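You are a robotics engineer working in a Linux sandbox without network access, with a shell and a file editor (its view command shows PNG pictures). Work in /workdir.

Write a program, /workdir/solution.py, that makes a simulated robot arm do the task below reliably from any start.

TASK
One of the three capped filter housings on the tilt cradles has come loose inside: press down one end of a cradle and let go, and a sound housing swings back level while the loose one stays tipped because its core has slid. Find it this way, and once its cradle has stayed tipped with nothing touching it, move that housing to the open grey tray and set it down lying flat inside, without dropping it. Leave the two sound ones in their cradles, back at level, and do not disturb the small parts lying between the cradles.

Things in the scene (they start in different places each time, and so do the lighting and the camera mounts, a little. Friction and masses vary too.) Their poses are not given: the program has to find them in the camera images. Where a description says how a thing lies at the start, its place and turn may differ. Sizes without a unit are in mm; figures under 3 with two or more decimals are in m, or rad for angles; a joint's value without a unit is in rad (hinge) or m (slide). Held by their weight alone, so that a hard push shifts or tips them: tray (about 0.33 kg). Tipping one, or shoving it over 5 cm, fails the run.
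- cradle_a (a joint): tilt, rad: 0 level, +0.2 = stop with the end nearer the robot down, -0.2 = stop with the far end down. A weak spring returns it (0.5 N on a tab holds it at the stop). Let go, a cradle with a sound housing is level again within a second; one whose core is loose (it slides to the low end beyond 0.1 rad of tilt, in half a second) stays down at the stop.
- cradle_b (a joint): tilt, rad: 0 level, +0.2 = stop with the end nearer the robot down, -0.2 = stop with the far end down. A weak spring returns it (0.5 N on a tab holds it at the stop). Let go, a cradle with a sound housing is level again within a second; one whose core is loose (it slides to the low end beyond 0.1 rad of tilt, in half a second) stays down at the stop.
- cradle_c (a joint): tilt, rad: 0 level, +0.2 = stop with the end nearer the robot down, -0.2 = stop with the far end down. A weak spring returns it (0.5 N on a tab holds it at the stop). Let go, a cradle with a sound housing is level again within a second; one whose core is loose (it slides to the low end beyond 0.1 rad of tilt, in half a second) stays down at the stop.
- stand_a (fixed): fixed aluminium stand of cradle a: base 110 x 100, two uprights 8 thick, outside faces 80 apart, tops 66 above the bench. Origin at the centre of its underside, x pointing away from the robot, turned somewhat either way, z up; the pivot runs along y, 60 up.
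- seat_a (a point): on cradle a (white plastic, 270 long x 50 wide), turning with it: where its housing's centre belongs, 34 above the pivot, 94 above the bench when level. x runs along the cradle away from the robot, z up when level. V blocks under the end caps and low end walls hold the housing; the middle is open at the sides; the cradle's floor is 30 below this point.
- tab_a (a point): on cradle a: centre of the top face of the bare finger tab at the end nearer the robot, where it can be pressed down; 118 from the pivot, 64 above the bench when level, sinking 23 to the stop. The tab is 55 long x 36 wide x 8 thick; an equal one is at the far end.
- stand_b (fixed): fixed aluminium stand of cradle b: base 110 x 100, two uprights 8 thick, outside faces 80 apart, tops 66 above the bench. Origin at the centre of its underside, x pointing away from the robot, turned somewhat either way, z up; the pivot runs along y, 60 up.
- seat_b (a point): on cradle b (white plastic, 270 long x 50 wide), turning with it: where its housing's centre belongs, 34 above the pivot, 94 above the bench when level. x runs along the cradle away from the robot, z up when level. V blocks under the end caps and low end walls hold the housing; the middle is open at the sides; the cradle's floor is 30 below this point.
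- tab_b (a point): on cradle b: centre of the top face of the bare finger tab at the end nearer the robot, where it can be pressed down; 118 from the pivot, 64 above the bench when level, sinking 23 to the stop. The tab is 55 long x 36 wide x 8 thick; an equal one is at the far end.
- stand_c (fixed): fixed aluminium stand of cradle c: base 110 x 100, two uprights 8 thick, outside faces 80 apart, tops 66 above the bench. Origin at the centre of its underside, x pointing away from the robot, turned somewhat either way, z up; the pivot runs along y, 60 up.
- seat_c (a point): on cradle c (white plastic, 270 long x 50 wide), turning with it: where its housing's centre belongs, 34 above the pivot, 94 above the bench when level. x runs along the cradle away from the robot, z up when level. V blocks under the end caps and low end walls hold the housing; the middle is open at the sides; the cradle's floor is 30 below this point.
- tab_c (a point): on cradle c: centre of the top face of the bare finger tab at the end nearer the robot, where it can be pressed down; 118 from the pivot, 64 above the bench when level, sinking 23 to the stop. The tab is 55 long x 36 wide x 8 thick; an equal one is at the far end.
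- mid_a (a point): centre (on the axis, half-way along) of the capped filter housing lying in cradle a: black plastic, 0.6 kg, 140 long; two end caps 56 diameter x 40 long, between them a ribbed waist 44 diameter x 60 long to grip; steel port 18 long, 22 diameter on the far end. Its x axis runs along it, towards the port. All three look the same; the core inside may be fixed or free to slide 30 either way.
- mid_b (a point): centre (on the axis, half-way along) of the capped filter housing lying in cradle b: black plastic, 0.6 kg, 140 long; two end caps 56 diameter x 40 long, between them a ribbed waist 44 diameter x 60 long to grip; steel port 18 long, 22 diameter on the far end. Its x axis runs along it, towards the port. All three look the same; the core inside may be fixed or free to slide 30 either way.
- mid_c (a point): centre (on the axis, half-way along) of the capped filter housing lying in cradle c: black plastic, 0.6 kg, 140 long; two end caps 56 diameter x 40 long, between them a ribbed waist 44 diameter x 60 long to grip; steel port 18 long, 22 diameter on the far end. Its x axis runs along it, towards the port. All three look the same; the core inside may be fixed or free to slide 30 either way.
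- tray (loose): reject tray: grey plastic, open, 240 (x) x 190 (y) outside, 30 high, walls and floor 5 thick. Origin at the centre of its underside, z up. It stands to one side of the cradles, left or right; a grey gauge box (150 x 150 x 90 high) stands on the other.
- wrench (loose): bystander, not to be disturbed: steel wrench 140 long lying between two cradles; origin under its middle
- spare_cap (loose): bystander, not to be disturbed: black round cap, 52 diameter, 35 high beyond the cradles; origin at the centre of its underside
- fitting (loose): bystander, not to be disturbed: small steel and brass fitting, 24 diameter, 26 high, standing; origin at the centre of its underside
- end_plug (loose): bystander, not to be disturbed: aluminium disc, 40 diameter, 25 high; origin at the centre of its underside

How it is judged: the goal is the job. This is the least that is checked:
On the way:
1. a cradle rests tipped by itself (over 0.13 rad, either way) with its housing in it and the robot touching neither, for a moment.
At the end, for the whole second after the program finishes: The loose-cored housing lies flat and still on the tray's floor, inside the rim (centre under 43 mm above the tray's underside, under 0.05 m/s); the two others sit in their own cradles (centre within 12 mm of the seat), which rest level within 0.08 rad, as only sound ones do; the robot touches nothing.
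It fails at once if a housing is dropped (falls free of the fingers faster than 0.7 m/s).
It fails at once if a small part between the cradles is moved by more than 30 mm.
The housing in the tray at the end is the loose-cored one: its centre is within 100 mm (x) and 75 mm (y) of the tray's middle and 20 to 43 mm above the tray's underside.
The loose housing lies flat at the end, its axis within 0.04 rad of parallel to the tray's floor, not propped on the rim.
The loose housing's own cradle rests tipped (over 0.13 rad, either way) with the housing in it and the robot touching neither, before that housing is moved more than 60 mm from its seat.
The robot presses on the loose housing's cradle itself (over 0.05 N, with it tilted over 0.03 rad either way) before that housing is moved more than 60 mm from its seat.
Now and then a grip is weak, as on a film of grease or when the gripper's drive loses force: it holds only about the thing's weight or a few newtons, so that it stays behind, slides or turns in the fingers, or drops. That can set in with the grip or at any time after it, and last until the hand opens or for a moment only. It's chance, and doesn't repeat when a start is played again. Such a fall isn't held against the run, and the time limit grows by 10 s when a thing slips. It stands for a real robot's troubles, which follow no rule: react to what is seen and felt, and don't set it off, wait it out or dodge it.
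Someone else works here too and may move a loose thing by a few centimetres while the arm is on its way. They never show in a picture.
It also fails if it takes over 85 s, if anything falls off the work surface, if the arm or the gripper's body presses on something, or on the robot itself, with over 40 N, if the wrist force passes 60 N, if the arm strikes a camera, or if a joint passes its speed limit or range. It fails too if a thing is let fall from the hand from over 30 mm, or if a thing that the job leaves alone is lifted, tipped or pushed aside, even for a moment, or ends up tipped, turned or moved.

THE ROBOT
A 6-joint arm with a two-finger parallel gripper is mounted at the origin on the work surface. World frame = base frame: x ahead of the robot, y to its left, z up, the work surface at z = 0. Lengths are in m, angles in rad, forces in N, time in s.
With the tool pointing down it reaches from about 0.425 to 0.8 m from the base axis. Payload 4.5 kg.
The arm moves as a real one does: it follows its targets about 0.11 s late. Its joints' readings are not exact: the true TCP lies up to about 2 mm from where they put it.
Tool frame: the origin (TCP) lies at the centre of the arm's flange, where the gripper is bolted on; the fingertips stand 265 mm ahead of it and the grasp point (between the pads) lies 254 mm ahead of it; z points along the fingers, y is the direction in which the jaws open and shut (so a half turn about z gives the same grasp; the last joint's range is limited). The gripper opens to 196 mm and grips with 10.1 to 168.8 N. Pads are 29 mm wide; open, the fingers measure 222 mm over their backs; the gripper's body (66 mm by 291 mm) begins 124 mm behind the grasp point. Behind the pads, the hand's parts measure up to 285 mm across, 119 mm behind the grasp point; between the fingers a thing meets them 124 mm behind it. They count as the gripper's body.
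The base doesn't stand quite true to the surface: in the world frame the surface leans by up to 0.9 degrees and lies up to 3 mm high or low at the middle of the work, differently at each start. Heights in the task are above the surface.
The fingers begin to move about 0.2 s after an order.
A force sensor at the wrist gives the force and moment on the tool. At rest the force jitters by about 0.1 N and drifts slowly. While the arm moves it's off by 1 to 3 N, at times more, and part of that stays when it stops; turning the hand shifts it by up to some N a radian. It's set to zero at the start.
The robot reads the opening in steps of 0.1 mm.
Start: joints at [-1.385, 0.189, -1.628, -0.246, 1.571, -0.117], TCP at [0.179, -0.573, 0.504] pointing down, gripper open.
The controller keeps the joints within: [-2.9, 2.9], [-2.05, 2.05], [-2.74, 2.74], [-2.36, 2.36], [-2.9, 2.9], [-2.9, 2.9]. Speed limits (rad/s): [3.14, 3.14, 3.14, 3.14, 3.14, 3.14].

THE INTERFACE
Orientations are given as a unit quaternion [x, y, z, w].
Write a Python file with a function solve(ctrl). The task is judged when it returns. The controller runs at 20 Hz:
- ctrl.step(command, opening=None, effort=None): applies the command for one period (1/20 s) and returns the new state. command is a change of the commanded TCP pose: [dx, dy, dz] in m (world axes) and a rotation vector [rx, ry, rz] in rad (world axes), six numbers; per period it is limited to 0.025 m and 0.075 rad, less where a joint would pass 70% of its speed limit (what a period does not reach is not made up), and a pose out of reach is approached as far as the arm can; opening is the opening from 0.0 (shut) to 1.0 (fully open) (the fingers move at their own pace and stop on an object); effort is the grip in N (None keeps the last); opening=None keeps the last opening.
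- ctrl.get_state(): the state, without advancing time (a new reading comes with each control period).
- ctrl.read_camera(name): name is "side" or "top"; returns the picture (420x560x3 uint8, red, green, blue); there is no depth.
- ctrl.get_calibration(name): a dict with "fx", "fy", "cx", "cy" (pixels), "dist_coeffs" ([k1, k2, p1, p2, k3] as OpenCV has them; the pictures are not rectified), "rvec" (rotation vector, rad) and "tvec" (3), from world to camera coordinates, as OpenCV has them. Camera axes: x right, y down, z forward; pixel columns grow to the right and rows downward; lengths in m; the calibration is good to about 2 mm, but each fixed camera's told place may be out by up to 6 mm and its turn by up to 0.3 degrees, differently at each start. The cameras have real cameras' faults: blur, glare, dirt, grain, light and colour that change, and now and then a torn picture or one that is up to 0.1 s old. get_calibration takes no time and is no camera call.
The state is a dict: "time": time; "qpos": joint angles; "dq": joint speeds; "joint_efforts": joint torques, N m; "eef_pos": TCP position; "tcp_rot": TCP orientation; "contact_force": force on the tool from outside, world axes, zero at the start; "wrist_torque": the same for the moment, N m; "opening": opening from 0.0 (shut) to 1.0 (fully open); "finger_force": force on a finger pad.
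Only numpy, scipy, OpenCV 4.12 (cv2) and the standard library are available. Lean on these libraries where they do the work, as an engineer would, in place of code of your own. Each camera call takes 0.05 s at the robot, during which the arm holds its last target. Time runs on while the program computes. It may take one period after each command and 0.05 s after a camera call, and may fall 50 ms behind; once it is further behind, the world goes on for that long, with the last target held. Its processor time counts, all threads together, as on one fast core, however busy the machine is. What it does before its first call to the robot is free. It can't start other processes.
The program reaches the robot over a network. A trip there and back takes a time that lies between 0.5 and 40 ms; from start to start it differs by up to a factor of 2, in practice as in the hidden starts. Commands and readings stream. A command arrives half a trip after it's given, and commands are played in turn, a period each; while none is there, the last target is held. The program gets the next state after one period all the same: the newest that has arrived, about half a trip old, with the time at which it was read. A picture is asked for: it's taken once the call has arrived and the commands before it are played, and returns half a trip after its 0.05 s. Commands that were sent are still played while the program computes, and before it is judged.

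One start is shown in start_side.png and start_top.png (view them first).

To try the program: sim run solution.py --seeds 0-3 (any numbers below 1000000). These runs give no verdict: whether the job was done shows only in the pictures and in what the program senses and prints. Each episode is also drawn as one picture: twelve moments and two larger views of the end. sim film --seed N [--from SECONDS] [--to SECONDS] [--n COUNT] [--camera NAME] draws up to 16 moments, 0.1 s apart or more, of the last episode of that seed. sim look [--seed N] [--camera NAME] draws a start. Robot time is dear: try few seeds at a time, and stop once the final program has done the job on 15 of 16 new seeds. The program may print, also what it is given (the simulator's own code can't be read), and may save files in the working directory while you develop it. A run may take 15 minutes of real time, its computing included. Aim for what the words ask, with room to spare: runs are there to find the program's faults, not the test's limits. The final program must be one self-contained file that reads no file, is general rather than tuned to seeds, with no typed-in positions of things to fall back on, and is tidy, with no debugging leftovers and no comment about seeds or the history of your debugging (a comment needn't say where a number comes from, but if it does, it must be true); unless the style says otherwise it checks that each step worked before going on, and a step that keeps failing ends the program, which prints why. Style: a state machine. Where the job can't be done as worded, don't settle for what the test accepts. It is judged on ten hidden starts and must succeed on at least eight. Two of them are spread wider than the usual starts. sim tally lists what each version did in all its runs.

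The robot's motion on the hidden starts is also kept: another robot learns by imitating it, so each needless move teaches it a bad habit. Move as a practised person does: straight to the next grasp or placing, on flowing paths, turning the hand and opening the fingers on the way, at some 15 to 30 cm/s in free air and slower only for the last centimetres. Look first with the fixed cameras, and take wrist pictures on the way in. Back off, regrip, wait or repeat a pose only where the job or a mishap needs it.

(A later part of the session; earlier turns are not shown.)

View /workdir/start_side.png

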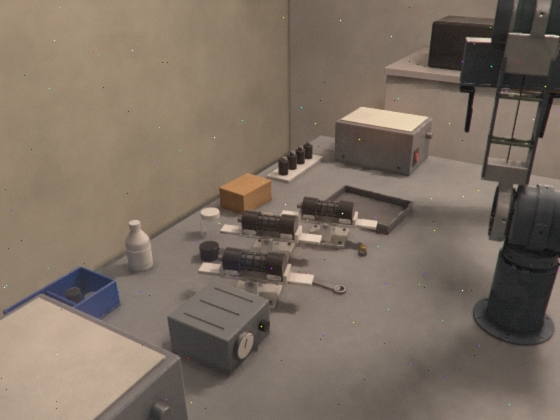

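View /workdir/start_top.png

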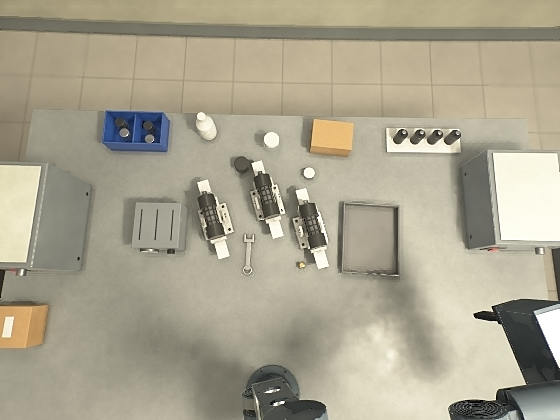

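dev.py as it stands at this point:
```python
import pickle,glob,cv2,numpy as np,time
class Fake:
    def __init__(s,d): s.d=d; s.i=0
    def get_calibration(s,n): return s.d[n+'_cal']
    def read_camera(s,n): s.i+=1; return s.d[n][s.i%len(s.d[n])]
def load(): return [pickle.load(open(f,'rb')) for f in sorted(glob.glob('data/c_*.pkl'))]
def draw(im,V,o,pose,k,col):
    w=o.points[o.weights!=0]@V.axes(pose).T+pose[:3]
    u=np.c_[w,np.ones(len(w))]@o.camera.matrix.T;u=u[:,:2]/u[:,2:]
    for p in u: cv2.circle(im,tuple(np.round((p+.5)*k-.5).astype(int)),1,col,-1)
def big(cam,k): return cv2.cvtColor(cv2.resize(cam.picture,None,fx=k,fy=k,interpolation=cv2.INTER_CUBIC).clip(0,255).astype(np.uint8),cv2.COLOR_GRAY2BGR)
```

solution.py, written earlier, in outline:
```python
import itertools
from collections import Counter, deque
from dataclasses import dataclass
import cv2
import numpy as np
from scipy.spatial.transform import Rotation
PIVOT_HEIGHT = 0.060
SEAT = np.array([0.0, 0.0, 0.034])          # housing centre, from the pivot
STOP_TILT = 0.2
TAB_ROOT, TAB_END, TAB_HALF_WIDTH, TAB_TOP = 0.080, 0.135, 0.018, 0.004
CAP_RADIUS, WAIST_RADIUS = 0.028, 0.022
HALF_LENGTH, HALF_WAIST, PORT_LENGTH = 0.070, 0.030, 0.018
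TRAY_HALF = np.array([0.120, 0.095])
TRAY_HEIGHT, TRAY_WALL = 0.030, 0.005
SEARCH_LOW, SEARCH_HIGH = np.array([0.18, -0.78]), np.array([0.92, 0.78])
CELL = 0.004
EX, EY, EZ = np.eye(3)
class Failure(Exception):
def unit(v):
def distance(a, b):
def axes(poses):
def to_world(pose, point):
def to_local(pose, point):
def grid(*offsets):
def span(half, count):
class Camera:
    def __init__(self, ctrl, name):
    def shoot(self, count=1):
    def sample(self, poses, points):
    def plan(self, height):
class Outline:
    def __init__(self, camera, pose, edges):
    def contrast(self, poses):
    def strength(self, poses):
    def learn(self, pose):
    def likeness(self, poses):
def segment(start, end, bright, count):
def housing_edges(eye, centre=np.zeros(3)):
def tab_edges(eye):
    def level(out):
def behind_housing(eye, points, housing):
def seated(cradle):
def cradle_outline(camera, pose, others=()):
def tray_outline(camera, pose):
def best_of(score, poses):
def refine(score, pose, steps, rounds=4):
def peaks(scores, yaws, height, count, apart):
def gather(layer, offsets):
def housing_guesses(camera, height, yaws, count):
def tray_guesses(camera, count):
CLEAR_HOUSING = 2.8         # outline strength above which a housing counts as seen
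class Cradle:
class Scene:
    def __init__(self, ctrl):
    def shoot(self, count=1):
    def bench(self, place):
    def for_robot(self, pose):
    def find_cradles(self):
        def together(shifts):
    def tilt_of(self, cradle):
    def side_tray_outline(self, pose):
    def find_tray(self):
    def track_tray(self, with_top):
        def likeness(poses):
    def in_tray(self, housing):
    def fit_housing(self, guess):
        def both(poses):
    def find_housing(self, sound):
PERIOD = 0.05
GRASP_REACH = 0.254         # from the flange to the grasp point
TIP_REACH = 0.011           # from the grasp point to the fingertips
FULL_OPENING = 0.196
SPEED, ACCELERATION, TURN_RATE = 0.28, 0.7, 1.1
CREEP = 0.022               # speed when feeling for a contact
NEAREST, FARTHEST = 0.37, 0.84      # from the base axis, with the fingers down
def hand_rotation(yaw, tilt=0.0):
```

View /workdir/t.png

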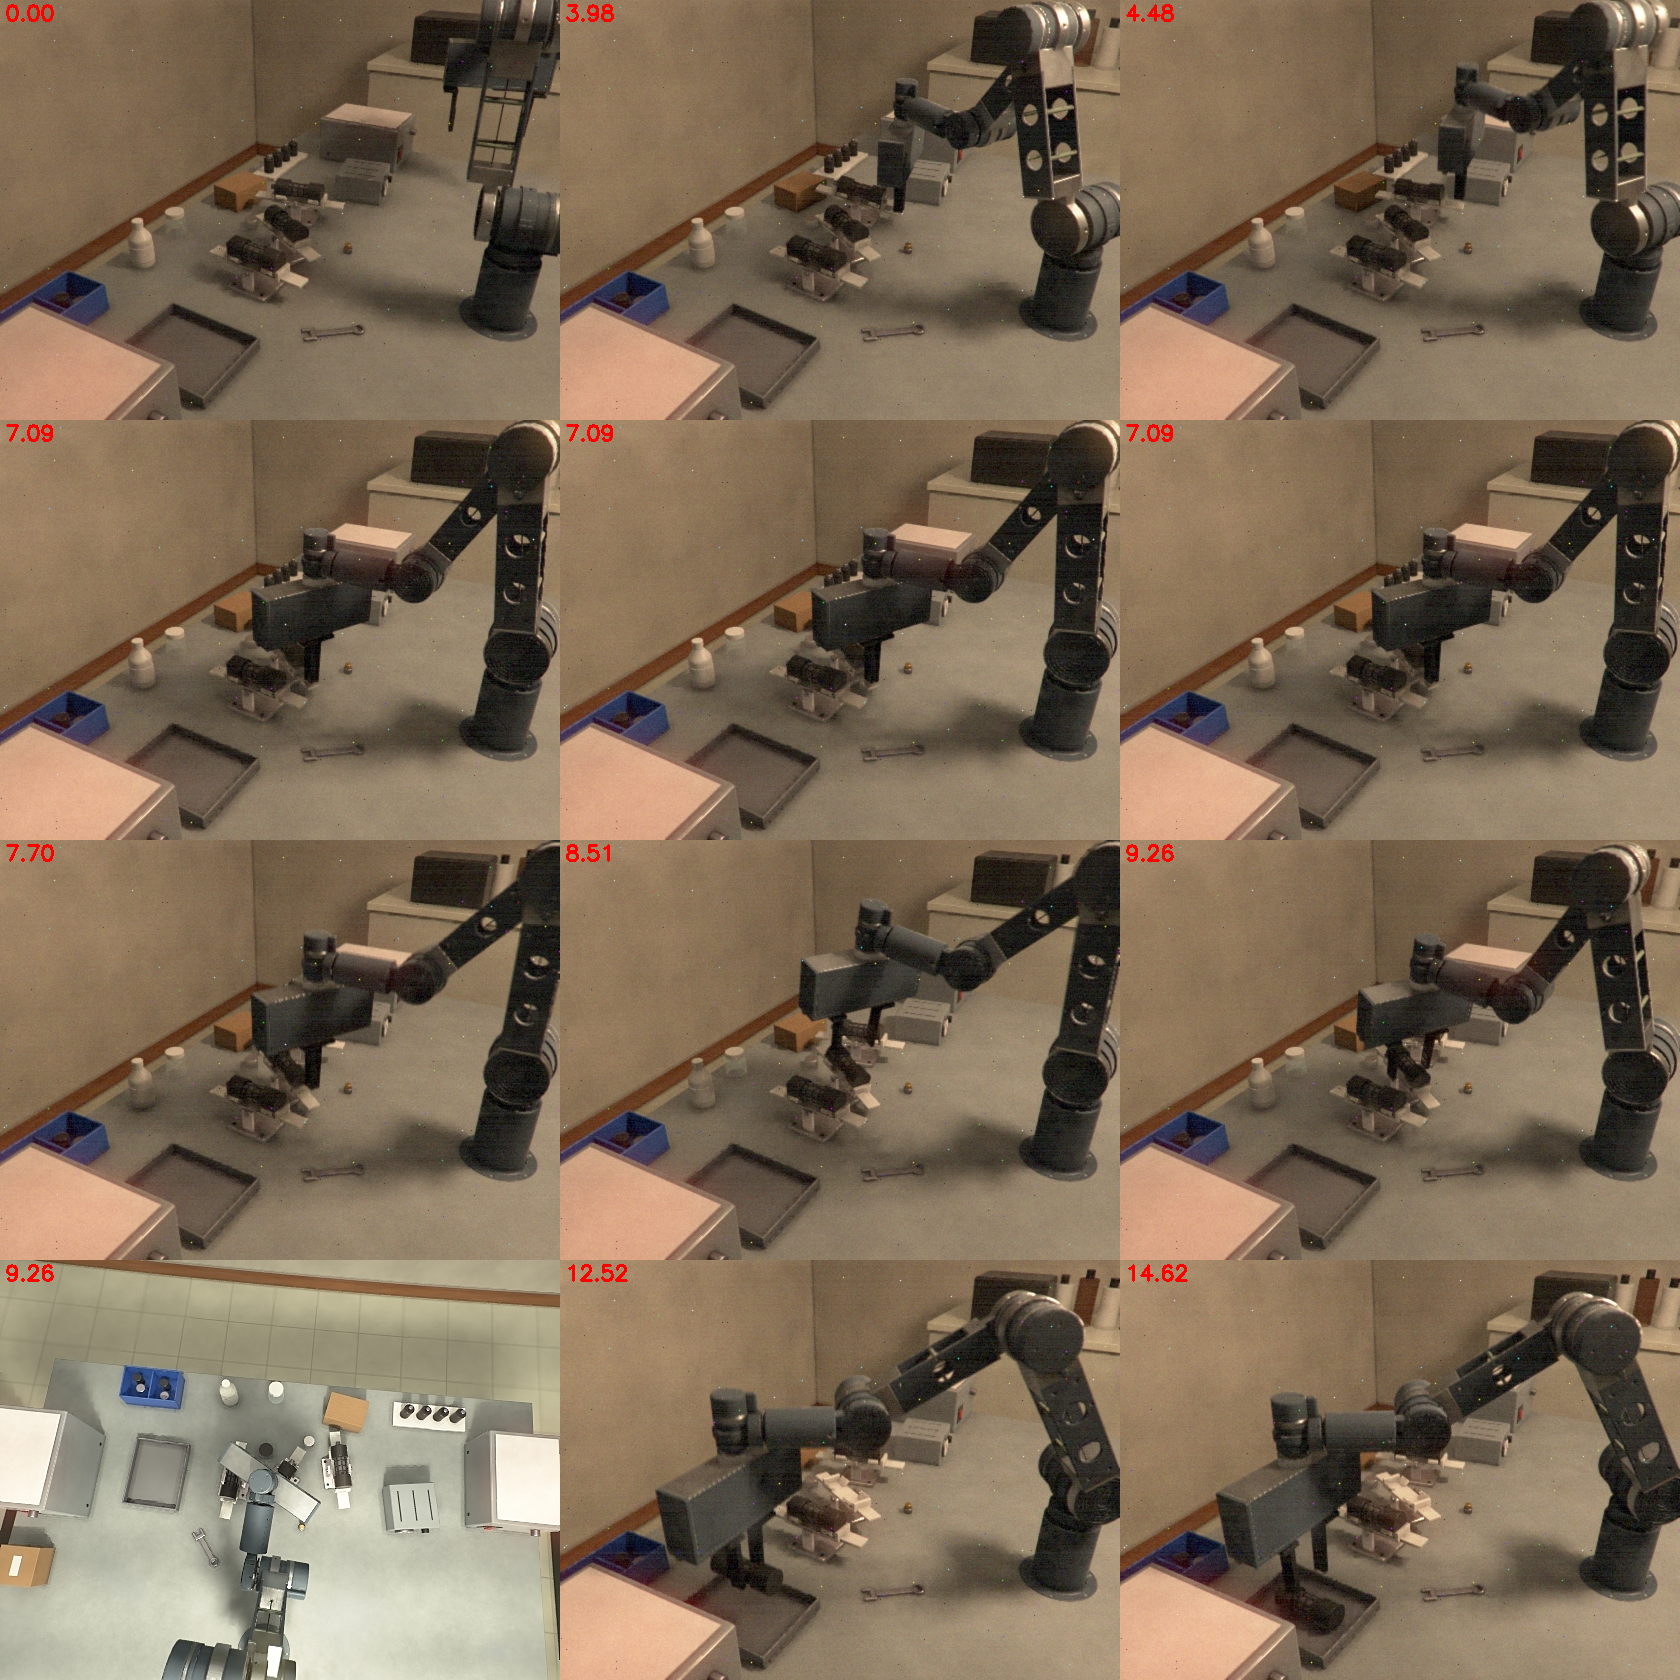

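```bash
cd /workdir; cat > t3.py <<'E'
from dev import *
import solution as V
from solution import *
import sys
np.set_printoptions(precision=2,suppress=True,linewidth=220)
class Play:
    def __init__(s,d): s.d=d; s.q={n:[p for t,m,p in d['pics'] if m==n] for n in('top','side')}
    def get_calibration(s,n): return s.d[n+'_cal']
    def read_camera(s,n): return s.q[n].pop(0)
if __name__=='__main__':
  L=[]
  for f in sorted(glob.glob('data/r_*.pkl'))[-3:]:
    d=pickle.load(open(f,'rb'));s=Scene(Play(d));s.shoot(3);s.find_cradles();c=min(s.cradles,key=lambda c:c.pose[1])
    t=d['pics'][6][0];st=[l[3] for l in d['log'] if l[3]['time']==t][0];R=Rotation.from_quat(st['tcp_rot'])
    for k in range(2):
        if k: s.side.shoot()
        tilt,l=s.tilt_of(c);print(c.side_pose[4],c.look.likeness(c.side_pose+grid(0,0,0,0,np.arange(-.04,.27,.02))))
        im=big(s.side,7);draw(im,V,c.look,c.side_pose+[0,0,0,0,tilt],7,(0,0,255))
        if k:
          for x in(-.0145,.0145):
            for y in (-.013,.013):
              for z in (.265,.225):
                u=s.side.matrix@np.r_[st['eef_pos']+R.apply([x,y,z]),1];cv2.circle(im,tuple(((u[:2]/u[2]+.5)*7).astype(int)),2,(0,255,0),-1)
        u=s.side.matrix@np.r_[c.side_pose[:3],1];u=(u[:2]/u[2]*7).astype(int);L.append(im[u[1]-220:u[1]+180,u[0]-400:u[0]+450])
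  cv2.imwrite('t.png',np.vstack([np.hstack(L[i:i+2]) for i in(0,2,4)]))
E
python3 t3.py
```

View /workdir/t.png

```text
-0.006875000000000001 [ 0.78  0.93  1.    0.93  0.78  0.57  0.39  0.26  0.2   0.15  0.08 -0.04 -0.15 -0.24 -0.28 -0.28]
-0.006875000000000001 [-0.19 -0.18 -0.18 -0.17 -0.15 -0.13 -0.08 -0.04  0.05  0.21  0.5   0.7   0.79  0.82  0.76  0.63]
-0.0075 [ 0.78  0.91  1.    0.91  0.78  0.63  0.49  0.38  0.29  0.2   0.11  0.03 -0.03 -0.06 -0.06 -0.04]
-0.0075 [0.08 0.06 0.07 0.09 0.12 0.16 0.19 0.25 0.33 0.47 0.58 0.66 0.72 0.77 0.72 0.67]
-0.02125 [ 0.78  0.92  1.    0.92  0.76  0.6   0.47  0.35  0.26  0.17  0.09  0.03 -0.01 -0.02 -0.    0.02]
-0.02125 [0.09 0.12 0.12 0.12 0.12 0.14 0.18 0.26 0.35 0.43 0.47 0.5  0.55 0.56 0.51 0.47]
```

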